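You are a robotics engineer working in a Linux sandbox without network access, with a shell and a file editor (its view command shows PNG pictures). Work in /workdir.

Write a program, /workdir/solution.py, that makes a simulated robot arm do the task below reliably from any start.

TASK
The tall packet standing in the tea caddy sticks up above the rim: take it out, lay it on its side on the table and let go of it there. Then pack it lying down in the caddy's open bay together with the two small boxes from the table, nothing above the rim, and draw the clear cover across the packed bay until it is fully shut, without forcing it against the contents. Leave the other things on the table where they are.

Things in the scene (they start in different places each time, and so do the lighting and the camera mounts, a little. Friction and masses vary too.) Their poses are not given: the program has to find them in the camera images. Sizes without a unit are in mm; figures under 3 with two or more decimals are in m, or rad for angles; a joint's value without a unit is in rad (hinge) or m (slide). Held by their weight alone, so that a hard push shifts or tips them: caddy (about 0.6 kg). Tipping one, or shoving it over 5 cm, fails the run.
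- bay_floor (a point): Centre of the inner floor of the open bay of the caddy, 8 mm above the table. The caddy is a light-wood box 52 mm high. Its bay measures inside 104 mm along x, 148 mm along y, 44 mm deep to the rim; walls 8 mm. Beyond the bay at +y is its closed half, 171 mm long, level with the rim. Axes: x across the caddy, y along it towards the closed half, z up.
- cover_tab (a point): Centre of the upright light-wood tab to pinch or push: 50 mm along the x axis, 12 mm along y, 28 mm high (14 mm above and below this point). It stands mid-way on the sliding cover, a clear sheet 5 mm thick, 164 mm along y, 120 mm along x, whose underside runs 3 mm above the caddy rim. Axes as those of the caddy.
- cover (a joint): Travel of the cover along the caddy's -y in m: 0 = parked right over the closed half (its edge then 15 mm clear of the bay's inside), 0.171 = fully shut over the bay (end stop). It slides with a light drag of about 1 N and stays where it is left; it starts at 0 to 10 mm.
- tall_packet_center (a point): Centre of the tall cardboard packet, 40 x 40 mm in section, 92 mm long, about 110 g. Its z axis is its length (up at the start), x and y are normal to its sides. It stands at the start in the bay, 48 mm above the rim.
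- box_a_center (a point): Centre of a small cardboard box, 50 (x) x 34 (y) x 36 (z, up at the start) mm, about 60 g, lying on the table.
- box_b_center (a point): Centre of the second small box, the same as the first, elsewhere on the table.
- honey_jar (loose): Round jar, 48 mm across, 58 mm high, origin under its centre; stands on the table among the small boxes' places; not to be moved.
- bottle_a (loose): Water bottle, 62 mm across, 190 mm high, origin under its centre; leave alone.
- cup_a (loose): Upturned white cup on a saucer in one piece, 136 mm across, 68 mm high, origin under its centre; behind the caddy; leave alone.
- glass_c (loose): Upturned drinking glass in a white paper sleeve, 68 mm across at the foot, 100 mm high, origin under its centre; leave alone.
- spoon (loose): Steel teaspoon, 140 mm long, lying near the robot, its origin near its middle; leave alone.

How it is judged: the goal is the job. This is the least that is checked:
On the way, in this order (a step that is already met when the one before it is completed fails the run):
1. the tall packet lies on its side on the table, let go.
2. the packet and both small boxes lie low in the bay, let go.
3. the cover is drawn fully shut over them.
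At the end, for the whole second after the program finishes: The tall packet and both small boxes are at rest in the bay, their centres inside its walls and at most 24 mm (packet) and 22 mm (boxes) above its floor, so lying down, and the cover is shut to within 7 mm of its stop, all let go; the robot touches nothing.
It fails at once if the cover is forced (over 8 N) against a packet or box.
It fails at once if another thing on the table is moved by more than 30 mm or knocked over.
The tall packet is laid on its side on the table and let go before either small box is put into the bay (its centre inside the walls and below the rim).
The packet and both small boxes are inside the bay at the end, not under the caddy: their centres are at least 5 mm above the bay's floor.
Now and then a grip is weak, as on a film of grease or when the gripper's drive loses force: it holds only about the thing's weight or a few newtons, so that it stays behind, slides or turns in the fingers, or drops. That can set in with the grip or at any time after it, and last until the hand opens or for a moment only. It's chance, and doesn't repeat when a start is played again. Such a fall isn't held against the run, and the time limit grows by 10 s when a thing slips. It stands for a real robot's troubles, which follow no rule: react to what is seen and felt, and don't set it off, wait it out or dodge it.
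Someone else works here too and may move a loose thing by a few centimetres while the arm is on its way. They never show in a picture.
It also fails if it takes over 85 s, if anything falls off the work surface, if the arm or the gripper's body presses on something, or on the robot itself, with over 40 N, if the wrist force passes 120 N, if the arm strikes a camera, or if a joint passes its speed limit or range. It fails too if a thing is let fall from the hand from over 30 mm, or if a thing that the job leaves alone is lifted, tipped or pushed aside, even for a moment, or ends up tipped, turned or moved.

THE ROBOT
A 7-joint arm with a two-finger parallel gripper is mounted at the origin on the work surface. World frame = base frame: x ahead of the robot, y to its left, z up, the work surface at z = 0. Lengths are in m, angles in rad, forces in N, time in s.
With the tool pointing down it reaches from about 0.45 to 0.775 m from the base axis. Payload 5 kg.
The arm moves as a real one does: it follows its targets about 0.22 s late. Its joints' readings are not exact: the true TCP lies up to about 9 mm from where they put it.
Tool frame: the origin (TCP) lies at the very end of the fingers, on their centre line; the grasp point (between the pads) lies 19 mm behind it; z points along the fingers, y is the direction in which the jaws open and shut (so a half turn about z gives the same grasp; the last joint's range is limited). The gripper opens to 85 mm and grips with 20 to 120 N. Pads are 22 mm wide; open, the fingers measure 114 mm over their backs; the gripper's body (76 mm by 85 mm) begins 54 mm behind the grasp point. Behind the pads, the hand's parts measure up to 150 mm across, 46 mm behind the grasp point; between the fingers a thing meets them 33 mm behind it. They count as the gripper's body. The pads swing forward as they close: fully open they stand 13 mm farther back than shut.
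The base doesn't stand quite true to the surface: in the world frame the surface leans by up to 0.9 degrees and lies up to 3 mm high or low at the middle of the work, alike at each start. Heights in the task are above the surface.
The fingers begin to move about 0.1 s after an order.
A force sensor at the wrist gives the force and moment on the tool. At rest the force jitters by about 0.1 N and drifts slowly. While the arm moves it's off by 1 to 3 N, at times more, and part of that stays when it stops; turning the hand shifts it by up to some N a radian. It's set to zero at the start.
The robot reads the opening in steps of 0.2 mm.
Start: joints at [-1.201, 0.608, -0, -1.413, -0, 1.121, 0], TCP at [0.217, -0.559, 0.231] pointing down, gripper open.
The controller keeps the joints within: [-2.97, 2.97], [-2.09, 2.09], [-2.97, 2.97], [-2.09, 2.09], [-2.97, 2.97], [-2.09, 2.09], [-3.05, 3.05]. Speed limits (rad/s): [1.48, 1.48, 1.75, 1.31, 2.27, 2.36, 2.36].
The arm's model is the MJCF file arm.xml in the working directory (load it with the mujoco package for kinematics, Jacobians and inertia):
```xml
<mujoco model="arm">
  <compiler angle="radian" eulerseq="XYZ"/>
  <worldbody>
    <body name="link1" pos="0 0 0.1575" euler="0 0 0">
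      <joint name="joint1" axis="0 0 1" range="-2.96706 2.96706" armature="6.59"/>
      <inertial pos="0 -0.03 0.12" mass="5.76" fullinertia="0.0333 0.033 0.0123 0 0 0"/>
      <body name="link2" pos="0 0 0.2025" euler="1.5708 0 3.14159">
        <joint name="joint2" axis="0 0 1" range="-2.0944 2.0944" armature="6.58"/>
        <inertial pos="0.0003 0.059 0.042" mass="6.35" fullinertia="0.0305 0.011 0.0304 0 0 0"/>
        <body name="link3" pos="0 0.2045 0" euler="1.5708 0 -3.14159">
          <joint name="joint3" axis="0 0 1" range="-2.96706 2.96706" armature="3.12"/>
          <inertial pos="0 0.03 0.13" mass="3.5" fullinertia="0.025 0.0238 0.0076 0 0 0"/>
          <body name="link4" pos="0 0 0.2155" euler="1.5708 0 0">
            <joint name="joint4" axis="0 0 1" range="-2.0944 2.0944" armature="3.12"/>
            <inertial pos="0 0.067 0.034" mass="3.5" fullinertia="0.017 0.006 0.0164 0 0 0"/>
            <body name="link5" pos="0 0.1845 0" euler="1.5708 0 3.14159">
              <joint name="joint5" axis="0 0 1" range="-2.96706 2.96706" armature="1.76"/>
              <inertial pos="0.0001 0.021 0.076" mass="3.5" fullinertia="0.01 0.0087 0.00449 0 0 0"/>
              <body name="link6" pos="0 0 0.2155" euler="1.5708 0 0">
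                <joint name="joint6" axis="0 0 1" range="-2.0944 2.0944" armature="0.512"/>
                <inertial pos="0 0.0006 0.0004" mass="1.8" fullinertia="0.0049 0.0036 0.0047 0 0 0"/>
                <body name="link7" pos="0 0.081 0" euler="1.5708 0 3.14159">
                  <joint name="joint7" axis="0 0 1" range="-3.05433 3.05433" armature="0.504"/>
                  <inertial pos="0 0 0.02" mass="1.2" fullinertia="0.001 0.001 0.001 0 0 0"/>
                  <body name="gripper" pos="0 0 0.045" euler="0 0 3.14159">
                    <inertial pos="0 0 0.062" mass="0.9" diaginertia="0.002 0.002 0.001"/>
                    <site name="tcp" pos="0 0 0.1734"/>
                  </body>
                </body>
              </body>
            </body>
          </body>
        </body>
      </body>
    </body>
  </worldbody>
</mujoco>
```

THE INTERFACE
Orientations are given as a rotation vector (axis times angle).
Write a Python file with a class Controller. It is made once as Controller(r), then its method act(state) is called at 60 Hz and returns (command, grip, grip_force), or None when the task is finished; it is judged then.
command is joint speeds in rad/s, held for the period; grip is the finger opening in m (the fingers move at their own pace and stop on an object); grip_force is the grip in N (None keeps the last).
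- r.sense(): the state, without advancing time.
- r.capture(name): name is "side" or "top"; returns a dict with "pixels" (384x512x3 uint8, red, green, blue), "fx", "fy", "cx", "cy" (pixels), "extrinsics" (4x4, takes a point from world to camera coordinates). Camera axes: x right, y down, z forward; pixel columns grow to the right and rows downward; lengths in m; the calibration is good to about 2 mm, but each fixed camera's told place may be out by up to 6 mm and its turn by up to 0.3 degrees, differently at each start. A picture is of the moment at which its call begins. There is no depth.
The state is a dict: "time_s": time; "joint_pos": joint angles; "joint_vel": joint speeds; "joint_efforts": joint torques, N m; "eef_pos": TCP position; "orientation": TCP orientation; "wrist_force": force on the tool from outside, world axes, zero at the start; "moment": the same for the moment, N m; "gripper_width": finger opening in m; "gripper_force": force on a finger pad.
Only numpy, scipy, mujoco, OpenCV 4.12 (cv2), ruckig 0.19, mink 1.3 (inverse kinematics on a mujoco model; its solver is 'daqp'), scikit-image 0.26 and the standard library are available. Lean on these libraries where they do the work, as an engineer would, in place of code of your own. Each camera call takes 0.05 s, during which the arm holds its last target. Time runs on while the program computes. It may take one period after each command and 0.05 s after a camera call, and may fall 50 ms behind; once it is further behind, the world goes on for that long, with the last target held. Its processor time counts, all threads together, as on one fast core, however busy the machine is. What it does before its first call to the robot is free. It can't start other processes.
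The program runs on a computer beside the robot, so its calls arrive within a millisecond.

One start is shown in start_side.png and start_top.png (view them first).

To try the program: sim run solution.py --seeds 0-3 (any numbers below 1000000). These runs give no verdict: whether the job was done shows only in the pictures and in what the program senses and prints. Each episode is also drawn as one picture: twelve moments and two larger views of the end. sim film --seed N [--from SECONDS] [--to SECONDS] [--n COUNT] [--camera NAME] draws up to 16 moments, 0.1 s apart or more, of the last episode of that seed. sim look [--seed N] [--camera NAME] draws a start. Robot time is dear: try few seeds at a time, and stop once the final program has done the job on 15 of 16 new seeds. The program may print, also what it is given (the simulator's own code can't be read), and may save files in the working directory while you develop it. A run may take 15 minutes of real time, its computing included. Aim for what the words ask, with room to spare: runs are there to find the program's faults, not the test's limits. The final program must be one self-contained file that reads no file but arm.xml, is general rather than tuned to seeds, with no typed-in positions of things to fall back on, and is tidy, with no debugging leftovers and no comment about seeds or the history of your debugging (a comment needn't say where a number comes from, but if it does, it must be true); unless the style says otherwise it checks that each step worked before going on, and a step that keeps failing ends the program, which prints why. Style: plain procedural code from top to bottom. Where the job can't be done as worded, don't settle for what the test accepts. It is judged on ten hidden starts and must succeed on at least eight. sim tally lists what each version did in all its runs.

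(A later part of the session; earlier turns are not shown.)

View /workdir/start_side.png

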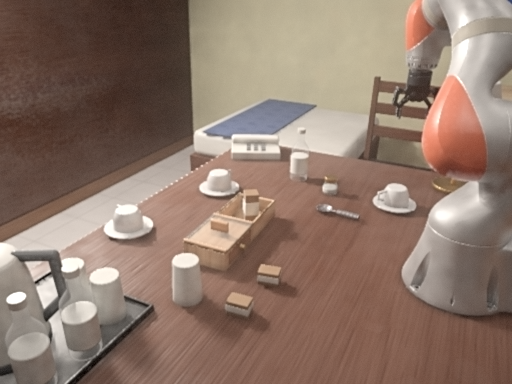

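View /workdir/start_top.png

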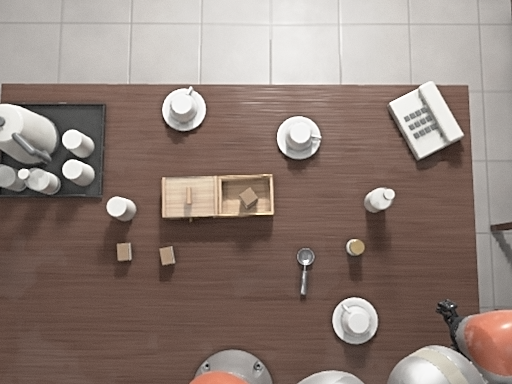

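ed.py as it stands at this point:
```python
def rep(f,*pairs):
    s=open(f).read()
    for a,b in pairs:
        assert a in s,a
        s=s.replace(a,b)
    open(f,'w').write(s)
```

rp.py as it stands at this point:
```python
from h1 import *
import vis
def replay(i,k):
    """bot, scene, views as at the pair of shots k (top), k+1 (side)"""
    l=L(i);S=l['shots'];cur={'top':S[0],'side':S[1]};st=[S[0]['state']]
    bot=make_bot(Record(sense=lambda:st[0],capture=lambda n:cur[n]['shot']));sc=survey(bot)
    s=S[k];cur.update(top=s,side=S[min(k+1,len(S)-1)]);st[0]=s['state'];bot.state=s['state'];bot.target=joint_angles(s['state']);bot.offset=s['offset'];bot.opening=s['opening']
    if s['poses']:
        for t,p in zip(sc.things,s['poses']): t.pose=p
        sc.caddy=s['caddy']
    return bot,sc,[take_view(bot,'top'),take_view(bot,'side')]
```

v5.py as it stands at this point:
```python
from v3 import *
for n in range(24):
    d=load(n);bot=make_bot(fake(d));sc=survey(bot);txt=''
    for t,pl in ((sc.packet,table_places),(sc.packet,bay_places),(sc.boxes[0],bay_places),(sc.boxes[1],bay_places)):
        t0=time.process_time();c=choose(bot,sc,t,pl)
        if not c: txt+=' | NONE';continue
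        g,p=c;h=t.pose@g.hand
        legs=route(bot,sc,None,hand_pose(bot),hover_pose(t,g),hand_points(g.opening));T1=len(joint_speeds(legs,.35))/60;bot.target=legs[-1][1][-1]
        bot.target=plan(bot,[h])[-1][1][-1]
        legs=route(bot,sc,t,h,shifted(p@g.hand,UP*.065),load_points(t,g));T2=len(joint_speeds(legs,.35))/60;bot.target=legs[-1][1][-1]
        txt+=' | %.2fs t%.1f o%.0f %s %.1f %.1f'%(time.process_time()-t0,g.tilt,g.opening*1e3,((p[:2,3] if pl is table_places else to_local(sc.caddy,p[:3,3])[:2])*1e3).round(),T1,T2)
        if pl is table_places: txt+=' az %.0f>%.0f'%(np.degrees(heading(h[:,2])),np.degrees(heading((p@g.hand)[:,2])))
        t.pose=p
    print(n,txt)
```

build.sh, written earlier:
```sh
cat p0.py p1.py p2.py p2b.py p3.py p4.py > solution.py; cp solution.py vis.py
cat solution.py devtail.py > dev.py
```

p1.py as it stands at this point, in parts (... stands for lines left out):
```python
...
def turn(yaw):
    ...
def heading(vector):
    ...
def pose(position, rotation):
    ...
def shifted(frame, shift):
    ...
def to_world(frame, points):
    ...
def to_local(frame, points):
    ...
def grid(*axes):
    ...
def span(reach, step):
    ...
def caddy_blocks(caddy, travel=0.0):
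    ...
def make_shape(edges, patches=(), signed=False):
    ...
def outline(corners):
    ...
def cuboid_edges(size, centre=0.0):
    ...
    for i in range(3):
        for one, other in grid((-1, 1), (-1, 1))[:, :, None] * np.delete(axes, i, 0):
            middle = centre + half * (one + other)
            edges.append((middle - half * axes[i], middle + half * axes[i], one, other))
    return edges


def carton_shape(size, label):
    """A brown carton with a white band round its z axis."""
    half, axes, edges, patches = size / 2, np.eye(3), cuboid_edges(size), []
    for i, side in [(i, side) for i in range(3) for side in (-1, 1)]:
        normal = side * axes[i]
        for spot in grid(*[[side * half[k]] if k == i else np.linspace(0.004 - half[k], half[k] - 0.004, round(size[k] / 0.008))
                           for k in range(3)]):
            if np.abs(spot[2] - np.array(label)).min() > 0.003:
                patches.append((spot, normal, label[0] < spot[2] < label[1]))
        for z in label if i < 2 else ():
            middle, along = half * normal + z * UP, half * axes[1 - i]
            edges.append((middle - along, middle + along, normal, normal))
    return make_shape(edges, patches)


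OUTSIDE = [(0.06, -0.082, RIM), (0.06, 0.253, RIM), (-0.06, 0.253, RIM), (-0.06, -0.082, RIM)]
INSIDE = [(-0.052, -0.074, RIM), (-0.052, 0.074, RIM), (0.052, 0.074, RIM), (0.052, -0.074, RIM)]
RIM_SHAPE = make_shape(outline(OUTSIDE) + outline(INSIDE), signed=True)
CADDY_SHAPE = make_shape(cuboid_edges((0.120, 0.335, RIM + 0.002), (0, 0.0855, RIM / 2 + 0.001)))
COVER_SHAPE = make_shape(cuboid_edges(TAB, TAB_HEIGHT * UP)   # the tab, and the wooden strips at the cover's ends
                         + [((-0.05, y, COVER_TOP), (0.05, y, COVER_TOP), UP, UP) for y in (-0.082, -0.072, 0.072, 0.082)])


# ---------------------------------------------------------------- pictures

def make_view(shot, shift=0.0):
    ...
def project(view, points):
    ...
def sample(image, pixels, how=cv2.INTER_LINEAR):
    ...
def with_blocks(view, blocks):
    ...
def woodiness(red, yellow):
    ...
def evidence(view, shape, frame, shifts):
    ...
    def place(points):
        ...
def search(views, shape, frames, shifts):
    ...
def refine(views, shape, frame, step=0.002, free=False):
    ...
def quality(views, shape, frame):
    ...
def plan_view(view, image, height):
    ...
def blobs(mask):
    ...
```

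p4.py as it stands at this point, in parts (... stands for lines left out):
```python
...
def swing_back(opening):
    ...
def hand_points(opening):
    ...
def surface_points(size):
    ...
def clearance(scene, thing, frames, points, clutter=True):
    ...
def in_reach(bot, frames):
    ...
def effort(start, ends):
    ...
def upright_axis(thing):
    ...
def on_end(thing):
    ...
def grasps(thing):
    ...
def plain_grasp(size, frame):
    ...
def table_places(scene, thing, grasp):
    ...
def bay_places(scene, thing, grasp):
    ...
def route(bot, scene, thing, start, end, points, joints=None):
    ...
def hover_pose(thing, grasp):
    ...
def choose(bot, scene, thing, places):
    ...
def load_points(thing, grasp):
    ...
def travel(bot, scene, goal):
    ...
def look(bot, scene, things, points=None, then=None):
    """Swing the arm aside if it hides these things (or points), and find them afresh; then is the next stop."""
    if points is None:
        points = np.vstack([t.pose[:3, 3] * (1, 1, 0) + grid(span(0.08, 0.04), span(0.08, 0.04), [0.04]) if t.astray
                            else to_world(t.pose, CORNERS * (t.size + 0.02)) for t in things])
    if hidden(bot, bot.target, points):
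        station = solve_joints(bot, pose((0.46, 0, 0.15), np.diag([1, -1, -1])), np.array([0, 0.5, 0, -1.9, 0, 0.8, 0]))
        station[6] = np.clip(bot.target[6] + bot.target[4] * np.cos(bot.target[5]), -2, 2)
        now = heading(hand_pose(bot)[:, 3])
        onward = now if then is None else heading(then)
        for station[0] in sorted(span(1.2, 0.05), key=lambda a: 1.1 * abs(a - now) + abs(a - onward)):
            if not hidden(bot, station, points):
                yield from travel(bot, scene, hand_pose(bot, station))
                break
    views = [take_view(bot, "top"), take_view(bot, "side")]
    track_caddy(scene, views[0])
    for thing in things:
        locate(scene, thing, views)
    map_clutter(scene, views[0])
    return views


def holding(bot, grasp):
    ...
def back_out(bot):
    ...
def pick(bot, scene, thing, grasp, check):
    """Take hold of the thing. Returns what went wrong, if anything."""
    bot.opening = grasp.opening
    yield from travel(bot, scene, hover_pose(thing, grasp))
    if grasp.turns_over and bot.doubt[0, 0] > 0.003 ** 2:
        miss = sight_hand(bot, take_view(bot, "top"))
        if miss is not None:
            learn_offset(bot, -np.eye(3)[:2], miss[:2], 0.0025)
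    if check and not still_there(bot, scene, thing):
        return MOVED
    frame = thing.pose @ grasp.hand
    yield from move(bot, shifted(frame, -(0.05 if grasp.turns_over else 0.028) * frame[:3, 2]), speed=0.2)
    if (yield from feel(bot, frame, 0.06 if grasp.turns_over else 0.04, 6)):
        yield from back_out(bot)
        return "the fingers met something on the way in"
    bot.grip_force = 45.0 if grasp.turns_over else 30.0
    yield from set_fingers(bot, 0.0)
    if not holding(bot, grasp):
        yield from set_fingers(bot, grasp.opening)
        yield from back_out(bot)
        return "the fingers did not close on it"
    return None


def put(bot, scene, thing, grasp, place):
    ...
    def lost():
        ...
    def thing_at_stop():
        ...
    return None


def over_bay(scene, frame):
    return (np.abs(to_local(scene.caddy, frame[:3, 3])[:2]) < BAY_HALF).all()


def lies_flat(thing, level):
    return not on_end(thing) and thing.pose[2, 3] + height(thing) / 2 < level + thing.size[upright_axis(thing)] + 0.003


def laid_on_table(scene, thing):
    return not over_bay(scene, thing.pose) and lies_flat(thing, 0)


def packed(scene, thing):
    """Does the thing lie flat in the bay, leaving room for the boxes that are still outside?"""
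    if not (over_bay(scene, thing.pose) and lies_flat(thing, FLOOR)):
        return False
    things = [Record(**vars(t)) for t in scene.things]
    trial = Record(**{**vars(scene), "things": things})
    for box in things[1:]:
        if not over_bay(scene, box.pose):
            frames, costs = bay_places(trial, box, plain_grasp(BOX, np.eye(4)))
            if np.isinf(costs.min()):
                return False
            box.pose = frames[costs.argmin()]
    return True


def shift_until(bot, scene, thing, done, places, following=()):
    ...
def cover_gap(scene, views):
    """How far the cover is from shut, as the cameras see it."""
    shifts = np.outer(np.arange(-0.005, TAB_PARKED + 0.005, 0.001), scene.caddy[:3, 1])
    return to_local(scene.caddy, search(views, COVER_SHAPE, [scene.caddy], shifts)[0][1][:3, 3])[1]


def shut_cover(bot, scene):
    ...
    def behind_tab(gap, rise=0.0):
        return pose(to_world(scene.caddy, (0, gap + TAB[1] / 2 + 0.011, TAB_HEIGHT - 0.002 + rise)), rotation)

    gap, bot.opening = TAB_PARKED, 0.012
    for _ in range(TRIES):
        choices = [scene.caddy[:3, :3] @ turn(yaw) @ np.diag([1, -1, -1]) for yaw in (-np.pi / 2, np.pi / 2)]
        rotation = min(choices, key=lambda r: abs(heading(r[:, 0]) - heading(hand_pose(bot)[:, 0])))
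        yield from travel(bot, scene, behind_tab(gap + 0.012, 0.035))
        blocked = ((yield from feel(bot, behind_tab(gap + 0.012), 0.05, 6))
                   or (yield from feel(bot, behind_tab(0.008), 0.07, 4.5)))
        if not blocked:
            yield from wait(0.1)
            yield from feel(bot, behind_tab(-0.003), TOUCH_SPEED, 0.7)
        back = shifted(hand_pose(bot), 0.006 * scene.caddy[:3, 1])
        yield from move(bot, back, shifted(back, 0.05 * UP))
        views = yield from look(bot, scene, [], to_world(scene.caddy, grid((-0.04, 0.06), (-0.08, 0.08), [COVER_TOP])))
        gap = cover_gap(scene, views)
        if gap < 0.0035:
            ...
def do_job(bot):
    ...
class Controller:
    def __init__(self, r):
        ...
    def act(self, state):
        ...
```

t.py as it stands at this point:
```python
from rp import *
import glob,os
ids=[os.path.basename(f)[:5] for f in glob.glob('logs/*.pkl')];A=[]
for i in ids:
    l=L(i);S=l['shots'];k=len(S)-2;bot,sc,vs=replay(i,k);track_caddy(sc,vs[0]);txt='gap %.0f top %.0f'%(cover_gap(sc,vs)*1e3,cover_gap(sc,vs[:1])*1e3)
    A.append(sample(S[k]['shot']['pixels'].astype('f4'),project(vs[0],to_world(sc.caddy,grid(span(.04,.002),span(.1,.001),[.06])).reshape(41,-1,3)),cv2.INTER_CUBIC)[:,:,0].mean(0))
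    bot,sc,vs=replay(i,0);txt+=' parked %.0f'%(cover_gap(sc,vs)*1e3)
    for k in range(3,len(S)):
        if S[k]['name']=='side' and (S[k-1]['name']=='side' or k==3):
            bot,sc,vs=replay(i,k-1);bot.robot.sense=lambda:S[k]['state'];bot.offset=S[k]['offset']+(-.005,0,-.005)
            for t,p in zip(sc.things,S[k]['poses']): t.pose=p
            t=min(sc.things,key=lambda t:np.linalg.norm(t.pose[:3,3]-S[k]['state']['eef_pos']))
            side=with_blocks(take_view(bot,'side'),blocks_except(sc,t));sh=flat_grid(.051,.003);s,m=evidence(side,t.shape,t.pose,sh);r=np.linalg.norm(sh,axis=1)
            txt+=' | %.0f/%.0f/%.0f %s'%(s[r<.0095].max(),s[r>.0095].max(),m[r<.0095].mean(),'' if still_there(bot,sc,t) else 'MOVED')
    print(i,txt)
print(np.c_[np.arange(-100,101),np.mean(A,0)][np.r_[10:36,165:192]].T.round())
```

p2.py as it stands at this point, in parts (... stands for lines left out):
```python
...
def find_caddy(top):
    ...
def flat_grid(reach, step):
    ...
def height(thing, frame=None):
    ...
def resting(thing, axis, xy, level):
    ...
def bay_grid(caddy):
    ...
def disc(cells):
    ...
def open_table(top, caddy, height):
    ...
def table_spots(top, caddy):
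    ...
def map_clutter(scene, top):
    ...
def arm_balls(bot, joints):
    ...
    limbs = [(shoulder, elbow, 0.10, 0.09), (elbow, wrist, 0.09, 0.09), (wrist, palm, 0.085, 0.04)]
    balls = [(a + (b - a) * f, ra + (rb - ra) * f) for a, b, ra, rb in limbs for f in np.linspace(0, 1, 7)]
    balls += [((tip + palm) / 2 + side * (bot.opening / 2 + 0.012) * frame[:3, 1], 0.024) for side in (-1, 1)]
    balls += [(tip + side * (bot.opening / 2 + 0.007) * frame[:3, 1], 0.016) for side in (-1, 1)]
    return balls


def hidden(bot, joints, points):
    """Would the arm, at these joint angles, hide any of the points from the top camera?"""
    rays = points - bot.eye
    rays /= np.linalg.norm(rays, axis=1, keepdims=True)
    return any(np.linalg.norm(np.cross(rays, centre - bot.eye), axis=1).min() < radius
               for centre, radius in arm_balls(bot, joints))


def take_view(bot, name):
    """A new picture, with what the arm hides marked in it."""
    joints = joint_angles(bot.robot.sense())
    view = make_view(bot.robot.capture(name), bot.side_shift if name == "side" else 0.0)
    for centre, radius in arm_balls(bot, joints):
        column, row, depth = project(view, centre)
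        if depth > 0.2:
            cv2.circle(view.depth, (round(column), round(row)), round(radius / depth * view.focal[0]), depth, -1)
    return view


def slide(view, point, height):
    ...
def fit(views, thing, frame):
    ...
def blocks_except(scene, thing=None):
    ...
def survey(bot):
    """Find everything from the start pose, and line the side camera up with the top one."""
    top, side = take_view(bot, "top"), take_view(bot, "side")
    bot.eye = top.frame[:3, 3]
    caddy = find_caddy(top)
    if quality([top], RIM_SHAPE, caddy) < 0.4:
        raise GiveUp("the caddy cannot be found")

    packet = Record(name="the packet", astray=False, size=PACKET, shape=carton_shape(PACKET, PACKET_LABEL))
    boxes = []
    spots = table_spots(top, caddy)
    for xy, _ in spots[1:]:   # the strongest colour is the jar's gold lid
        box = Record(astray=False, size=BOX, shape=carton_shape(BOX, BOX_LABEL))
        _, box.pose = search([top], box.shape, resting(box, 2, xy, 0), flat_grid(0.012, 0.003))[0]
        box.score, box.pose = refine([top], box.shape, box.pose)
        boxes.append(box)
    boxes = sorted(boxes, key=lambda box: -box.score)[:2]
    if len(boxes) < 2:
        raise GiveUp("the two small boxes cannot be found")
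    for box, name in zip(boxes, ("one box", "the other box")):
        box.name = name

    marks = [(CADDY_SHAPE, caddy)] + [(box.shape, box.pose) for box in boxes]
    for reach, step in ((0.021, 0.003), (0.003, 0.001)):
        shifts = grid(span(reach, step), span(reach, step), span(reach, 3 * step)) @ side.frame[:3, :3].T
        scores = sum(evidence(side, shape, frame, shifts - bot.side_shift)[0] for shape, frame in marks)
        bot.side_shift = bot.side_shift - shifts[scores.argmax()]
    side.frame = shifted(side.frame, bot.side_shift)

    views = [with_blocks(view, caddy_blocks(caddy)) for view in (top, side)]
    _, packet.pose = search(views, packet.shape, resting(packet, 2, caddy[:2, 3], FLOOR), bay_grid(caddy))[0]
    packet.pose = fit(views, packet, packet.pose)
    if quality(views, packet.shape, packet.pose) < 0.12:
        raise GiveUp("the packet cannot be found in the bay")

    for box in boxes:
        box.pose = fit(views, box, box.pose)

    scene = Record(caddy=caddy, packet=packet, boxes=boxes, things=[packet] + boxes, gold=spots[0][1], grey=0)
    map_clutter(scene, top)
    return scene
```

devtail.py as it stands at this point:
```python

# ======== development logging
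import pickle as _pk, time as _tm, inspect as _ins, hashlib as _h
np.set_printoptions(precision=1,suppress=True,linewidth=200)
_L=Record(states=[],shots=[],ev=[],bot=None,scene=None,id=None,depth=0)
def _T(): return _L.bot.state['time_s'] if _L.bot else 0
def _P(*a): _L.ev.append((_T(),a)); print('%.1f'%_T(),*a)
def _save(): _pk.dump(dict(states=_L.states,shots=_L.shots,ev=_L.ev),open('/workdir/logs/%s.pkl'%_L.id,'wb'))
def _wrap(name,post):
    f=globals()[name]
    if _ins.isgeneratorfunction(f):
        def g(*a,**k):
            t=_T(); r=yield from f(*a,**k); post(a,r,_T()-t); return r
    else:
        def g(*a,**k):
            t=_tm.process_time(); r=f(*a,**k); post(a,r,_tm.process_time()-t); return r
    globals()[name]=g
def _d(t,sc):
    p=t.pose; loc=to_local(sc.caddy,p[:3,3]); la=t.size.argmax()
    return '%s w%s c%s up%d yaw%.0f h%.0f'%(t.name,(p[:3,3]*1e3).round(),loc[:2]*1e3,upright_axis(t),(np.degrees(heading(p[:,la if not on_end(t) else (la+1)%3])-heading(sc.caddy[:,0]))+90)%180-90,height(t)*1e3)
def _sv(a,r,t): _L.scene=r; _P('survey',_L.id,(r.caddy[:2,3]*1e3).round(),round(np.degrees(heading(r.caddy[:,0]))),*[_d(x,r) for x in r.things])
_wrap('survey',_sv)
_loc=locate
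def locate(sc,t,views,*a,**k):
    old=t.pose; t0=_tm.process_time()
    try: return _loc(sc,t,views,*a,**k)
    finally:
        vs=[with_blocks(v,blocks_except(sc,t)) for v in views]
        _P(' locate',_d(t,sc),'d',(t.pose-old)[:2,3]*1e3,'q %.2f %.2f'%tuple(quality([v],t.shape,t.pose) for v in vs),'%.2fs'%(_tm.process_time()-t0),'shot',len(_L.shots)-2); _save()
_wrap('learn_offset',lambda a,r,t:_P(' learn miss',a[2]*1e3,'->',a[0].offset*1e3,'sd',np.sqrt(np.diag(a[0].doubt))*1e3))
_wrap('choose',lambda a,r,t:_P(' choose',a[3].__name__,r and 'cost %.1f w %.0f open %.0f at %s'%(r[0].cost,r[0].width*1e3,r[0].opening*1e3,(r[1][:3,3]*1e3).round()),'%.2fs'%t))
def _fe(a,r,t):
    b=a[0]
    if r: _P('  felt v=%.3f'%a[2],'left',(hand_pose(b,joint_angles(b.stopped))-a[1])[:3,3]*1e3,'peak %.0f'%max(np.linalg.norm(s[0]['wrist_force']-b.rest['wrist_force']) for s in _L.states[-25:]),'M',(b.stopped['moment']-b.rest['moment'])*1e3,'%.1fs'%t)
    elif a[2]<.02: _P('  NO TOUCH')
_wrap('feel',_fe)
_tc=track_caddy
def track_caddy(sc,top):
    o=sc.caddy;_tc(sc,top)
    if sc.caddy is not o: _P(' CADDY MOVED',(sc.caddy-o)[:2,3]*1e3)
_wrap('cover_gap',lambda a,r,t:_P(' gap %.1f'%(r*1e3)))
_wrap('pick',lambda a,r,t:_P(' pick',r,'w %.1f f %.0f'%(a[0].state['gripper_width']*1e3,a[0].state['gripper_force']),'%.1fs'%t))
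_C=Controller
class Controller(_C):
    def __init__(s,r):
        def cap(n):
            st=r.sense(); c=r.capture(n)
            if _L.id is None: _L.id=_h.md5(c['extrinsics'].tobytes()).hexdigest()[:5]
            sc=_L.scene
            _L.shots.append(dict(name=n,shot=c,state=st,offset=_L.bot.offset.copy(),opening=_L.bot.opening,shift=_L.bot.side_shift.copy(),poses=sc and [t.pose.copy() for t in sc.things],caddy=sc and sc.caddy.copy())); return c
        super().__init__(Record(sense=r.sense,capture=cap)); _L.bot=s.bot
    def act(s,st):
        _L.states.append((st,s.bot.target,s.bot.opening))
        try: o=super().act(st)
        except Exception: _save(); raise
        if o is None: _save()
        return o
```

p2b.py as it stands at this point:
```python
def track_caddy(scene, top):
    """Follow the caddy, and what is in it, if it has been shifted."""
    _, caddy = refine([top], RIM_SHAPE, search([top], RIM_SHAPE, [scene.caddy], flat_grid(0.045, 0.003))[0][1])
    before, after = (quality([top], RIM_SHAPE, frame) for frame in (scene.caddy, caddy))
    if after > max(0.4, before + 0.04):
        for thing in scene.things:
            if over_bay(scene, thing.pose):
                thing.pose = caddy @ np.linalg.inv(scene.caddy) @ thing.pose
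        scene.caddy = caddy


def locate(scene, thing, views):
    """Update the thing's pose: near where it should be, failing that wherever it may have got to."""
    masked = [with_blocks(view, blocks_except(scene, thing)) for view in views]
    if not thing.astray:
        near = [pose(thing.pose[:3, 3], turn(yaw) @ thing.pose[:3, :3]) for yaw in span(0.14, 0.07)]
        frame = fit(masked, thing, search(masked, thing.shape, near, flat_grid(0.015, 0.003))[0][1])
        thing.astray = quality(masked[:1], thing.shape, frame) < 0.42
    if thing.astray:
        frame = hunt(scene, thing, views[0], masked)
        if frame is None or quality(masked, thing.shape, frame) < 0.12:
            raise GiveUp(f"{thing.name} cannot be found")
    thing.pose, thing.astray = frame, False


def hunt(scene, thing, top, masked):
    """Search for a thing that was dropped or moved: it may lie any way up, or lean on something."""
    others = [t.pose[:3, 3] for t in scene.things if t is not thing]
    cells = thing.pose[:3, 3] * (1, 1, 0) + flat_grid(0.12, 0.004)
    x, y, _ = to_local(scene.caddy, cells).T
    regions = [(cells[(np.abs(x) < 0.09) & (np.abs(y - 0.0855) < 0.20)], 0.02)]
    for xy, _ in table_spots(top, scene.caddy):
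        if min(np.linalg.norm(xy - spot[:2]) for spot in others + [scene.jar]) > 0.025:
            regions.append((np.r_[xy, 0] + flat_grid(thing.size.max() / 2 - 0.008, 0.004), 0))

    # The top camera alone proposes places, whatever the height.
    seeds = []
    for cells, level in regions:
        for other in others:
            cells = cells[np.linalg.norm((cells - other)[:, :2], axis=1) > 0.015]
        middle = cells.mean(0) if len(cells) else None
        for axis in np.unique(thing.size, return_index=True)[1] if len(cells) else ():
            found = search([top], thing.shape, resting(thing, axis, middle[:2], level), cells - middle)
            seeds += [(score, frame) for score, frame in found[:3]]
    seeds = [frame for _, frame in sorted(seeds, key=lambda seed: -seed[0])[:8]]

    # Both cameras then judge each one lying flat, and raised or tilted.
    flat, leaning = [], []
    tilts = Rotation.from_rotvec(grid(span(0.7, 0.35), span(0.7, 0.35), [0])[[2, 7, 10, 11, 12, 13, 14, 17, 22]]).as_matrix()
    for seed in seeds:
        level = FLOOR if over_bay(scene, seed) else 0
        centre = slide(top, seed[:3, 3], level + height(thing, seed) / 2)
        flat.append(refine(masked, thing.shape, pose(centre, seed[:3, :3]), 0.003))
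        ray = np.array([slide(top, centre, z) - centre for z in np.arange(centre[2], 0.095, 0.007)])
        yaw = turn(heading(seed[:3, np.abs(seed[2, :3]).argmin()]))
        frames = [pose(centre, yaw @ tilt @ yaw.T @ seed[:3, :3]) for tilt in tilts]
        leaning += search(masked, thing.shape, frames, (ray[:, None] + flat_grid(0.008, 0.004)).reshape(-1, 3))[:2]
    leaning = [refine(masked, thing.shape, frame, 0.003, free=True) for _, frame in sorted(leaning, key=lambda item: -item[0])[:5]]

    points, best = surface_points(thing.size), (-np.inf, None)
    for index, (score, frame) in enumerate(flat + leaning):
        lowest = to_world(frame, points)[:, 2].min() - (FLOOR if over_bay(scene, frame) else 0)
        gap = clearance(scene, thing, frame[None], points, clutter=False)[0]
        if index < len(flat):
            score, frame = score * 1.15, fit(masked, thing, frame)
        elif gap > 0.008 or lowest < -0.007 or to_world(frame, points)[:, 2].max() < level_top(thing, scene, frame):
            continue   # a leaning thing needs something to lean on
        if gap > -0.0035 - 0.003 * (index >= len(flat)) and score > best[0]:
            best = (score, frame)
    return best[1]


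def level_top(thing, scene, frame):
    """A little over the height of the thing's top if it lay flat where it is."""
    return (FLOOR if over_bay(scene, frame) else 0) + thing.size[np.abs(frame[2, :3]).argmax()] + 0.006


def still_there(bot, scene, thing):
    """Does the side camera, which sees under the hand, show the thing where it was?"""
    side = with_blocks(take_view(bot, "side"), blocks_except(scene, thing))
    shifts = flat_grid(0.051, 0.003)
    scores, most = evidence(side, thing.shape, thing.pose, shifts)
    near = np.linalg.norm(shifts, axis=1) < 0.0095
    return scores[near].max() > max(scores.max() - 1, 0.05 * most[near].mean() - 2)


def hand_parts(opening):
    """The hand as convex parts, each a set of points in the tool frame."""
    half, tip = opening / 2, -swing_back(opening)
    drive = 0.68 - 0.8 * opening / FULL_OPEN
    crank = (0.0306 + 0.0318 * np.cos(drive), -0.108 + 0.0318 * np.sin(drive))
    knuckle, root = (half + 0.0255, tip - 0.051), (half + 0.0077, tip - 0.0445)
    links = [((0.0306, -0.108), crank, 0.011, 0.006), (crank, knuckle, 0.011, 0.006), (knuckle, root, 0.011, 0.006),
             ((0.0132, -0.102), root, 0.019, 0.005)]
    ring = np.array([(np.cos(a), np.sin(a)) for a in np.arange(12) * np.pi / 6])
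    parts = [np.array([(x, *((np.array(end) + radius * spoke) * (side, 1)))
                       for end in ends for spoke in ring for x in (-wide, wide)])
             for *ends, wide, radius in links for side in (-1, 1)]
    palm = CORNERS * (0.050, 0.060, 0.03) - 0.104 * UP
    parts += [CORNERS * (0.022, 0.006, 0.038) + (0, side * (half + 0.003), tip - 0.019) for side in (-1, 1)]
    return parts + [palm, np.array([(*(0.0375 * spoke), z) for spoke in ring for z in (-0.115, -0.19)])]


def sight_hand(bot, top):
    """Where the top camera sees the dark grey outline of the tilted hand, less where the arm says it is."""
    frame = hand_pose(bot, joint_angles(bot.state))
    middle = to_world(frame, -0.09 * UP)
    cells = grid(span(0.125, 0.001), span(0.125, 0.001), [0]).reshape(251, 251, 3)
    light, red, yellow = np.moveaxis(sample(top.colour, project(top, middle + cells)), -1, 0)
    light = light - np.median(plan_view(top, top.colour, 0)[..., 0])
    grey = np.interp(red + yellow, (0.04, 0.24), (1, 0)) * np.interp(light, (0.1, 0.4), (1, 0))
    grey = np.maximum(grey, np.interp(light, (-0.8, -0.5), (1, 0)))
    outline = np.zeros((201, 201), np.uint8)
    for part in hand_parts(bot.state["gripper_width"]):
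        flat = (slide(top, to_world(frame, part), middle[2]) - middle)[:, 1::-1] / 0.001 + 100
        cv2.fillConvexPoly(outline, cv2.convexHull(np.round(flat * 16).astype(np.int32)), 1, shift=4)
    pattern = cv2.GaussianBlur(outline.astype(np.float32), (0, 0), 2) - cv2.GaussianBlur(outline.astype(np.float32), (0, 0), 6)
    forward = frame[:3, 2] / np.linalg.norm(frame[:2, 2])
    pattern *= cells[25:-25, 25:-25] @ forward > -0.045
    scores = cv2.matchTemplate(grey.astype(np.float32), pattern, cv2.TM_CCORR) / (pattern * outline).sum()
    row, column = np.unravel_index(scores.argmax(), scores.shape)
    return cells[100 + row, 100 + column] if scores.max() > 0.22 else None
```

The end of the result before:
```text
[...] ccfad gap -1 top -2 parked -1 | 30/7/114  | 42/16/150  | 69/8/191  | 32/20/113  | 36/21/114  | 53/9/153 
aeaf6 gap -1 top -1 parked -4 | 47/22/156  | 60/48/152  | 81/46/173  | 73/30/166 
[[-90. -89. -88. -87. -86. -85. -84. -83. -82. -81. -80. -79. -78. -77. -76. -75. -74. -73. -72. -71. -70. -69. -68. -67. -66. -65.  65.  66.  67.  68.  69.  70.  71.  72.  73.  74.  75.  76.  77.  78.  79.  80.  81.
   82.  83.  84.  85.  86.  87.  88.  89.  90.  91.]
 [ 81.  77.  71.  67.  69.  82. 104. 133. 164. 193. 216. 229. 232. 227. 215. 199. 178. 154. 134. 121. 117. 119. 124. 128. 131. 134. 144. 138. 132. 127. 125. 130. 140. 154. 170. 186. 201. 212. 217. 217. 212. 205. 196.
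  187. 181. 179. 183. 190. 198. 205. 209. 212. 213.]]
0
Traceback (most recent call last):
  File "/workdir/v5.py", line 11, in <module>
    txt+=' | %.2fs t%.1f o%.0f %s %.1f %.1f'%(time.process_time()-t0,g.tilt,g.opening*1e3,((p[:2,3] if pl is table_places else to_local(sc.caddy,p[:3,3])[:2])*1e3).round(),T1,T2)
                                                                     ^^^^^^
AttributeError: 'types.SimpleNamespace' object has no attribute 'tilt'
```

```bash
cd /workdir; python - <<'E'
from ed import rep
s=open('p1.py').read();a=s.index("COVER_SHAPE =");b=s.index("\n\n\n",a)
s=s[:a]+"TAB_SHAPE = carton_shape(TAB)"+s[b:];open('p1.py','w').write(s)
rep('p1.py',("def carton_shape(size, label):\n    \"\"\"A brown carton with a white band round its z axis.","def carton_shape(size, label=()):\n    \"\"\"A light brown block, with a white band round its z axis if a label is given."),
("""            if np.abs(spot[2] - np.array(label)).min() > 0.003:
                patches.append((spot, normal, label[0] < spot[2] < label[1]))""","""            if all(abs(spot[2] - z) > 0.003 for z in label):
                patches.append((spot, normal, sum(spot[2] > z for z in label) == 1))"""))
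rep('p4.py',("search(views, COVER_SHAPE, [scene.caddy], shifts)","search(views, TAB_SHAPE, [shifted(scene.caddy, TAB_HEIGHT * UP)], shifts)"))
E
sed -i 's/g.tilt/g.cost/' v5.py; sh build.sh; cat > t.py <<'E'
from rp import *
import glob,os
for f in glob.glob('logs/*.pkl'):
    i=os.path.basename(f)[:5];l=L(i);S=l['shots'];txt=''
    for k in (len(S)-2,len(S)-4,0):
        bot,sc,vs=replay(i,k);track_caddy(sc,vs[0]);txt+=' | both %.0f top %.0f side %.0f'%tuple(cover_gap(sc,v)*1e3 for v in(vs,vs[:1],vs[1:]))
    print(i,txt)
E
python t.py; python v5.py | cut -c1-200 | head -8
```

```text
60c5a  | both -2 top 62 side -1 | both 166 top 62 side 165 | both 166 top 75 side 165
d43e5  | both 1 top 68 side 2 | both 169 top 78 side 168 | both 169 top 78 side 167
b644a  | both -3 top 25 side -5 | both 162 top 78 side 161 | both 162 top 78 side 161
f7636  | both 1 top 25 side 0 | both 168 top 76 side 165 | both 76 top 76 side 165
9840f  | both -1 top 74 side -3 | both 164 top 76 side 162 | both 163 top 74 side 162
8f427  | both 2 top 1 side 4 | both 169 top 76 side 169 | both 169 top 76 side 169
f50e1  | both 0 top 27 side 0 | both 170 top 28 side 168 | both 169 top 67 side 168
504db  | both 2 top 29 side 4 | both 166 top 79 side 166 | both 166 top 78 side 166
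08dbe  | both -2 top 26 side -2 | both 165 top 26 side 161 | both 74 top 75 side 161
ccfad  | both 1 top 1 side 2 | both 171 top 25 side 170 | both 171 top 64 side 170
aeaf6  | both 0 top 29 side 0 | both 161 top 27 side 159 | both 161 top 84 side 159
0  | 0.27s t0.0 o76 [477. -57.] 2.3 2.4 az 86>-110 | 0.06s t0.0 o76 [0. 0.] 1.2 2.1 | 0.51s t0.0 o85 [-0. 48.] 2.9 2.9 | 0.11s t0.0 o85 [  0. -48.] 1.4 2.2
1  | 0.24s t0.0 o76 [439. -26.] 2.4 2.8 az 92>-90 | 0.08s t0.0 o76 [0. 0.] 1.2 2.1 | 0.52s t0.0 o85 [ 0. 48.] 2.1 2.5 | 0.35s t0.0 o85 [ -0. -48.] 1.8 2.1
2  | 0.28s t0.0 o76 [ 427. -105.] 2.4 3.4 az 59>-90 | 0.06s t0.0 o76 [0. 0.] 1.4 2.0 | 0.48s t0.0 o85 [ 0. 48.] 2.8 2.8 | 0.07s t0.0 o85 [ -0. -48.] 1.5 1.9
3  | 0.32s t0.0 o76 [479. -29.] 2.4 3.2 az 126>-70 | 0.07s t0.0 o76 [0. 0.] 1.4 1.8 | 0.40s t0.0 o85 [ 0. 48.] 1.6 2.1 | 0.62s t0.0 o76 [ -0. -48.] 3.0 3.5
4  | 0.36s t0.0 o76 [479. -29.] 2.5 3.1 az 130>-70 | 0.07s t0.0 o76 [0. 0.] 1.4 1.8 | 0.47s t0.0 o85 [-0. 48.] 1.5 2.0 | 0.42s t0.0 o85 [  0. -48.] 1.6 2.0
5  | 0.38s t0.0 o76 [440.   0.] 2.5 2.8 az -47>130 | 0.06s t0.0 o76 [0. 0.] 1.2 1.8 | 0.45s t0.0 o85 [ 0. 48.] 1.7 2.1 | 0.32s t0.0 o85 [ -0. -48.] 1.6 1.9
6  | 0.29s t0.0 o76 [453. -82.] 2.2 3.0 az 66>-90 | 0.07s t0.0 o76 [0. 0.] 1.3 2.0 | 0.50s t0.0 o85 [-0. 48.] 1.9 2.7 | 0.22s t0.0 o85 [  0. -48.] 1.9 2.4
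7  | 0.28s t0.0 o76 [479.  29.] 2.5 3.0 az 106>-70 | 0.06s t0.0 o76 [0. 0.] 1.3 1.8 | 0.44s t0.0 o85 [ -0. -48.] 1.6 2.0 | 0.45s t0.0 o85 [ 0. 48.] 3.0 3.0
```

```bash
cd /workdir; python - <<'E'
from ed import rep
rep('p4.py',('''    shifts = np.outer(np.arange(-0.005, TAB_PARKED + 0.005, 0.001), scene.caddy[:3, 1])
    return to_local(scene.caddy, search(views, TAB_SHAPE, [shifted(scene.caddy, TAB_HEIGHT * UP)], shifts)[0][1][:3, 3])[1]
''','''    tab = scene.caddy @ pose((0, TAB_PARKED / 2, TAB_HEIGHT), np.eye(3))
    for cameras, reach in ((views[1:], TAB_PARKED / 2 + 0.005), (views, 0.005)):   # from above, the rim looks much like the tab
        _, tab = search(cameras, TAB_SHAPE, [tab], np.outer(span(reach, 0.001), scene.caddy[:3, 1]))[0]
    return to_local(scene.caddy, tab[:3, 3])[1]
'''),("gap < 0.0035","gap < 0.004"),
("    if points is None:\n","    eyes = bot.eyes if points is not None or any(t.astray for t in things) else bot.eyes[:1]\n    if points is None:\n"),
("hidden(bot, bot.target, points)","hidden(bot, bot.target, points, eyes)"),("hidden(bot, station, points)","hidden(bot, station, points, eyes)"))
s=open('p2.py').read();a=s.index("def hidden");b=s.index("def take_view")
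s=s[:a]+'''def hidden(bot, joints, points, eyes):
    """Would the arm, at these joint angles, hide any of the points from a camera at one of the eyes?"""
    centres, radii = map(np.array, zip(*arm_balls(bot, joints)))
    for eye in eyes:
        rays, offsets = eye - points, centres[:, None] - points
        along = ((offsets * rays).sum(-1) / (rays * rays).sum(-1)).clip(0, 1)
        if (np.linalg.norm(offsets - along[..., None] * rays, axis=-1) < radii[:, None]).any():
            return True
    return False


'''+s[b:]
s=s.replace("bot.eye = top.frame[:3, 3]","bot.eyes = [top.frame[:3, 3], side.frame[:3, 3]]");open('p2.py','w').write(s)
E
cat > inj.py <<'E'

# ======== forced drops, to exercise the recovery
_put=put;_I=Record(at=None,n=0,rng=None,which=None)
def put(bot,scene,thing,grasp,place):
    if _I.rng is None: _I.rng=np.random.default_rng(int(_L.id,16)+SALT); _I.which=_I.rng.choice(WHICH,NDROP,replace=False)
    key=0 if grasp.turns_over else 1+[t is thing for t in scene.things].index(True)
    if key in _I.which:
        _I.which=[w for w in _I.which if w!=key]; _I.at=_T()+_I.rng.uniform(*[(.6,2.2),(.9,2.4),(1.2,2.8),(1.2,2.8)][key]); _I.w=grasp.width
    return (yield from _put(bot,scene,thing,grasp,place))
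_C2=Controller
class Controller(_C2):
    def act(s,st):
        o=super().act(st)
        if o and _I.at and _I.at<st['time_s']<_I.at+.2:
            if _I.n!=_I.at: _I.n=_I.at; _P('DROP',(st['eef_pos']*1e3).round())
            return o[0],_I.w+.004,o[2]
        return o
E
cat >> build.sh <<'E'
(cat dev.py; echo "SALT=${SALT:-0};WHICH=${WHICH:-[0,1,2,3]};NDROP=${NDROP:-2}"; cat inj.py) > devi.py
E
cat > show.sh <<'E'
grep -v "choose\|learn\|pick None\|felt v=0.010\|drawn\|survey\|printed" out.txt | awk '!/locate/ || !/ 0\.0[0-9]s shot/' | cut -c1-190
E
sh build.sh; mkdir -p logs0; mv logs/* logs0/; sim run devi.py --seeds 20-23 > out.txt; sh show.sh
```

```text
seed 20: stopped at 95.01 s: out of time (95.01 s, 6.95 s of it while the program computed)
  peaks (forces smoothed over 0.04 s; joint_speed as a share of its limit): {'wrist_N': 35.14, 'joint_speed': 0.7}; upsets: ['box_a was moved 26 mm at 22.5 s']
    6.7 DROP [ 580. -115.  146.]
    The packet: it slipped out of the fingers; looking again.
    9.4  CADDY MOVED [ 2.7 -0.6]
    9.4  locate the packet w[590. -71.  28.] c[-0.3 20.6] up0 yaw23 h40 d [37.5 50.9] q 0.75 0.43 2.01s shot 4
    41.7 DROP [569.  93. 135.]
    One box: it slipped out of the fingers; looking again.
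    44.4  locate one box w[562. -47.  61.] c[-30.6  42.5] up1 yaw-8 h50 d [-27.9 -28.1] q 0.65 0.20 1.97s shot 13
    52.1  pick the fingers did not close on it w 84.9 f 0 7.6s
    One box: the fingers did not close on it; looking again.
    59.6  pick the fingers did not close on it w 84.9 f 0 6.3s
    One box: the fingers did not close on it; looking again.
    67.2  pick the fingers did not close on it w 84.9 f 0 6.3s
    One box: the fingers did not close on it; looking again.
    74.9  pick the fingers did not close on it w 84.9 f 0 6.5s
    One box: the fingers did not close on it; looking again.
    82.7  pick the fingers did not close on it w 84.9 f 0 6.5s
    One box: the fingers did not close on it; looking again.
    90.3  pick the fingers did not close on it w 84.9 f 0 6.4s
    One box: the fingers did not close on it; looking again.
seed 21: ran (49.38 s, 5.15 s of it while the program computed)
  peaks (forces smoothed over 0.04 s; joint_speed as a share of its limit): {'wrist_N': 17.52, 'joint_speed': 0.7}
    7.4 DROP [599. -27. 149.]
    The packet: it slipped out of the fingers; looking again.
    10.3  locate the packet w[492.  18.  20.] c[-149.6   34.8] up0 yaw-27 h40 d [-60.8   8.2] q 0.74 0.46 2.32s shot 4
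    43.4 DROP [ 604. -108.  101.]
    The other box: it slipped out of the fingers; looking again.
    46.1  locate the other box w[ 611. -122.   34.] c[  7.5 -61.6] up2 yaw1 h48 d [  3.  -15.3] q 0.59 0.31 1.94s shot 13
    Stopped: there is no clear way to take the other box.
seed 22: stopped at 85.00 s: out of time (85.0 s, 4.13 s of it while the program computed)
  peaks (forces smoothed over 0.04 s; joint_speed as a share of its limit): {'wrist_N': 22.92, 'joint_speed': 0.7}
    32.8 DROP [596. -36. 133.]
    One box: it slipped out of the fingers; looking again.
    35.5  locate one box w[561. -68.  74.] c[-32.3  46.6] up2 yaw-8 h58 d [-32.5  -0.8] q 0.44 0.20 2.18s shot 10
    43.4  pick the fingers did not close on it w 84.9 f 0 7.8s
    One box: the fingers did not close on it; looking again.
    51.5  pick the fingers did not close on it w 84.9 f 0 6.6s
    One box: the fingers did not close on it; looking again.
    59.6  pick the fingers did not close on it w 84.9 f 0 6.6s
    One box: the fingers did not close on it; looking again.
    67.8  pick the fingers did not close on it w 84.9 f 0 6.7s
    One box: the fingers did not close on it; looking again.
    76.0  pick the fingers did not close on it w 84.9 f 0 6.6s
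    One box: the fingers did not close on it; looking again.
    84.3  pick the fingers did not close on it w 84.9 f 0 6.8s
    One box: the fingers did not close on it; looking again.
seed 23: ran (75.43 s, 4.74 s of it while the program computed)
  peaks (forces smoothed over 0.04 s; joint_speed as a share of its limit): {'wrist_N': 25.61, 'joint_speed': 0.7}; upsets: ['box_a was moved 27 mm at 28.4 s']
    29.5  pick it is no longer where it was w 84.9 f 0 2.0s
    One box: it is no longer where it was; looking again.
    36.9 DROP [628. -11. 154.]
    One box: it slipped out of the fingers; looking again.
    39.6  locate one box w[621. -30.  68.] c[-2.2 39.1] up2 yaw2 h45 d [-4.9 -8.1] q 0.79 0.12 1.88s shot 13
    42.4  pick it is no longer where it was w 84.9 f 0 2.8s
    One box: it is no longer where it was; looking again.
    50.1  pick the fingers did not close on it w 84.9 f 0 6.3s
    One box: the fingers did not close on it; looking again.
    53.2  pick it is no longer where it was w 84.9 f 0 1.8s
    One box: it is no longer where it was; looking again.
    61.0  pick the fingers did not close on it w 84.9 f 0 6.4s
    One box: the fingers did not close on it; looking again.
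    64.2  pick it is no longer where it was w 84.9 f 0 1.8s
    One box: it is no longer where it was; looking again.
    72.1  pick the fingers did not close on it w 84.9 f 0 6.5s
    One box: the fingers did not close on it; looking again.
    Stopped: one box is still not in its place: the fingers did not close on it.
4 run
```

```bash
cd /workdir; grep survey out.txt | cut -c1-22; cat > hv.py <<'E'
from rp import *
import glob,os,re
def cases(d='logs'):
    for f in sorted(glob.glob(d+'/*.pkl'),key=os.path.getmtime):
        i=os.path.basename(f)[:5];l=L(i)
        for t,e in l['ev']:
            if e[0]==' locate' and float(e[5][:-1])>.25: yield i,e[-1],0 if 'packet' in e[1] else 1 if e[1].startswith('one') else 2
if __name__=='__main__':
  out=[]
  for i,k,j in cases():
    if sys.argv[1:] and i not in sys.argv[1:]: continue
    bot,sc,vs=replay(i,k);track_caddy(sc,vs[0]);t=sc.things[j];t.astray=True;S=L(i)['shots'];t0=time.process_time()
    try: locate(sc,t,vs)
    except GiveUp as e: print(e)
    t1=time.process_time();ms=[with_blocks(v,blocks_except(sc,t)) for v in vs]
    c=not on_end(t) and choose(bot,sc,t,bay_places);c2=c or choose(bot,sc,t,table_places)
    print(i,k,t.name,(to_local(sc.caddy,t.pose[:3,3])*1e3).round(),'up',t.pose[2,:3].round(2),'q %.2f %.2f'%tuple(quality([m],t.shape,t.pose) for m in ms),'%.1fs'%(t1-t0),'packed' if packed(sc,t) else 'bay' if c else 'table' if c2 else 'STUCK')
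    row=[]
    for s,v in zip(S[k:k+2],vs):
        row+=[crop(s['shot'],v,t.pose,t.size*1e-3,26,4),crop(s['shot'],v,t.pose,t.size,26,4)]
    out.append(np.hstack(row))
  if len(out)%2: out.append(out[0]*0)
  cv2.imwrite('a.png',np.vstack([np.hstack(out[i:i+2]) for i in range(0,len(out),2)])[:,:,::-1])
E
python hv.py
```

View /workdir/a.png

```text
    0.0 survey fe380 [
    0.0 survey 7d082 [
    0.0 survey b5e32 [
    0.0 survey 9e78d [
7d082 4 the packet [-150.   35.   20.] up [1. 0. 0.] q 0.74 0.46 8.1s bay
7d082 13 the other box [  8. -61.  34.] up [-0.02  0.44  0.9 ] q 0.62 0.30 3.6s STUCK
9e78d 13 one box [-2. 39. 68.] up [0.03 0.24 0.97] q 0.79 0.12 3.9s bay
b5e32 10 one box [-32.  47.  74.] up [ 0.37 -0.22  0.9 ] q 0.44 0.20 3.9s bay
fe380 4 the packet [-0. 21. 28.] up [1. 0. 0.] q 0.75 0.43 7.1s bay
fe380 13 one box [-31.  43.  61.] up [ 0.17  0.95 -0.25] q 0.65 0.20 4.4s bay
```

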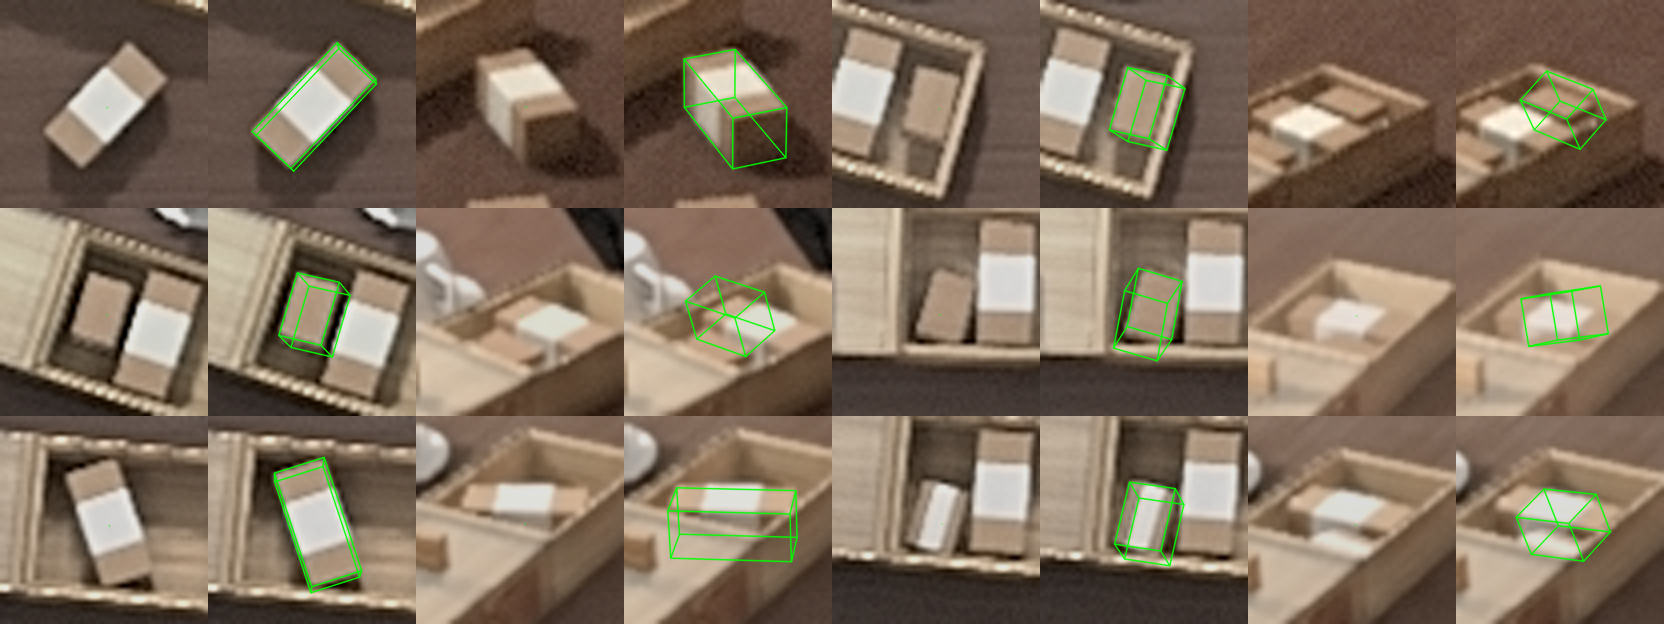

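```bash
cd /workdir; python - <<'E'
from ed import rep
s=open('p2b.py').read();a=s.index("    # Both cameras then judge");b=s.index("def still_there")
s=s[:a]+'''    # Each is then fitted in both cameras: lying flat, and raised or tilted if it could stay so.
    tilts = [Rotation.from_rotvec(angle * axis).as_matrix() for angle in span(0.7, 0.35) for axis in np.eye(3)[:1 + (angle != 0)]]
    flat, leaning = [], []
    for seed in seeds:
        centre = slide(top, seed[:3, 3], floor_under(scene, seed) + height(thing, seed) / 2)
        frame = fit(masked, thing, search(masked, thing.shape, [pose(centre, seed[:3, :3])], flat_grid(0.006, 0.003))[0][1])
        if clearance(scene, thing, frame[None], surface_points(thing.size), clutter=False)[0] > -0.004:
            flat.append(frame)
        ray = np.array([slide(top, centre, z) - centre for z in np.arange(centre[2], 0.095, 0.007)])
        yaw = turn(heading(seed[:3, np.abs(seed[2, :3]).argmin()]))
        frames = [pose(centre, yaw @ tilt @ yaw.T @ seed[:3, :3]) for tilt in tilts]
        leaning += search(masked, thing.shape, frames, (ray[:, None] + flat_grid(0.008, 0.004)).reshape(-1, 3))[:3]
    leaning = [frame for _, frame in sorted(leaning, key=lambda item: -item[0])]
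    leaning = [refine(masked, thing.shape, frame, 0.003, free=True)[1] for frame in leaning[:4]] + leaning
    leaning = [frame for frame in settled(scene, thing, leaning) if not lies_square(scene, thing, frame)]
    leaning = [refine(masked, thing.shape, frame, 0.001, free=True)[1] for _, frame in
               search(masked, thing.shape, leaning, flat_grid(0.002, 0.002))[:3]]

    def support(frame):
        """The evidence for the thing at this pose, and for what it would leave visible of the others."""
        trial = Record(caddy=scene.caddy, things=[Record(**{**vars(t), "pose": frame}) if t is thing else t for t in scene.things])
        return sum(evidence(with_blocks(view, blocks_except(trial, t)), t.shape, t.pose, np.zeros((1, 3)))[0, 0]
                   for t in trial.things if np.linalg.norm((t.pose - thing.pose)[:2, 3]) < 0.25 or t.pose is frame for view in views)

    scored = [(support(frame) + bonus, frame) for frames, bonus in ((flat, 12), (leaning, 0)) for frame in frames
              if all(np.linalg.norm((frame - missed)[:3, 3]) > 0.01 for missed in thing.missed)]
    return max(scored, key=lambda item: item[0])[1] if scored else None


def settled(scene, thing, frames):
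    """Where the thing would come to rest from each pose, in a small simulation of the caddy and its contents."""
    spec = mujoco.MjSpec()
    spec.option.timestep = 0.004
    spec.worldbody.add_geom(type=mujoco.mjtGeom.mjGEOM_PLANE, size=[1, 1, 1])
    floor = (shifted(scene.caddy, FLOOR / 2 * UP), np.r_[2 * BAY_HALF, FLOOR])
    for frame, size in blocks_except(scene, thing) + [floor]:
        quat, position = np.split(mink.SE3.from_matrix(frame).wxyz_xyz, [4])
        spec.worldbody.add_geom(type=mujoco.mjtGeom.mjGEOM_BOX, size=size / 2, pos=position, quat=quat)
    body = spec.worldbody.add_body()
    body.add_freejoint()
    body.add_geom(type=mujoco.mjtGeom.mjGEOM_BOX, size=thing.size / 2)
    model = spec.compile()
    for frame in frames:
        data = mujoco.MjData(model)
        data.qpos[:] = np.roll(mink.SE3.from_matrix(frame).wxyz_xyz, 3)
        for _ in range(15):
            mujoco.mj_step(model, data, 8)
            data.qvel[:] *= 0.5
        yield pose(data.xpos[1], data.xmat[1].reshape(3, 3))


def floor_under(scene, frame):
    return FLOOR if over_bay(scene, frame) else 0.0


def lies_square(scene, thing, frame):
    """Does the thing, at this pose, rest with a whole face on the table or on the bay's floor?"""
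    upright = thing.size[np.abs(frame[2, :3]).argmax()]
    return frame[2, 3] + height(thing, frame) / 2 < floor_under(scene, frame) + upright + 0.003


'''+s[b:]
open('p2b.py','w').write(s)
rep('p2b.py',("def hunt(scene, thing, top, masked):","def hunt(scene, thing, views, masked):"),("hunt(scene, thing, views[0], masked)","hunt(scene, thing, views, masked)"),
("    others = [t.pose","    top, others = views[0], [t.pose"),
("    if not thing.astray:\n","    thing.astray = thing.astray or not lies_square(scene, thing, thing.pose)\n    if not thing.astray:\n"),
("    tilts = [Rotation.from_rotvec(angle * axis).as_matrix() for angle in span(0.7, 0.35) for axis in np.eye(3)[:1 + (angle != 0)]]\n","    tilts = Rotation.from_rotvec(np.unique(np.vstack([np.outer(span(0.7, 0.35), axis) for axis in np.eye(3)[:2]]), axis=0)).as_matrix()\n"))
rep('p2.py',("astray=False,","astray=False, missed=[],"))
s=open('p4.py').read();a=s.index("def lies_flat");b=s.index("def packed")
s=s[:a]+'''def lies_flat(scene, thing):
    return not on_end(thing) and lies_square(scene, thing, thing.pose)


def laid_on_table(scene, thing):
    return not over_bay(scene, thing.pose) and lies_flat(scene, thing)


'''+s[b:];open('p4.py','w').write(s)
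rep('p4.py',("lies_flat(thing, FLOOR)","lies_flat(scene, thing)"),("(FLOOR if over_bay(scene, frame) else 0)","floor_under(scene, frame)"),
("    if not holding(bot, grasp):\n        yield from set_fingers(bot, grasp.opening)","    if not holding(bot, grasp):\n        thing.astray = True\n        if not lies_square(scene, thing, thing.pose):\n            thing.missed.append(thing.pose)\n        yield from set_fingers(bot, grasp.opening)"))
E
sh build.sh; export OMP_NUM_THREADS=1 OPENBLAS_NUM_THREADS=1; python hv.py
```

```text
7d082 4 the packet [-149.   35.   20.] up [1. 0. 0.] q 0.74 0.46 2.2s bay
7d082 13 the other box [  9. -55.  26.] up [0. 0. 1.] q 0.61 0.45 1.5s packed
9e78d 13 one box [ 5. 46. 26.] up [0. 0. 1.] q 0.81 0.43 1.6s packed
b5e32 10 one box [-21.  41.  26.] up [0. 0. 1.] q 0.65 0.31 1.6s packed
fe380 4 the packet [-0. 20. 28.] up [1. 0. 0.] q 0.74 0.44 2.0s bay
fe380 13 one box [-22.  46.  25.] up [0. 1. 0.] q 0.69 0.41 1.6s packed
```

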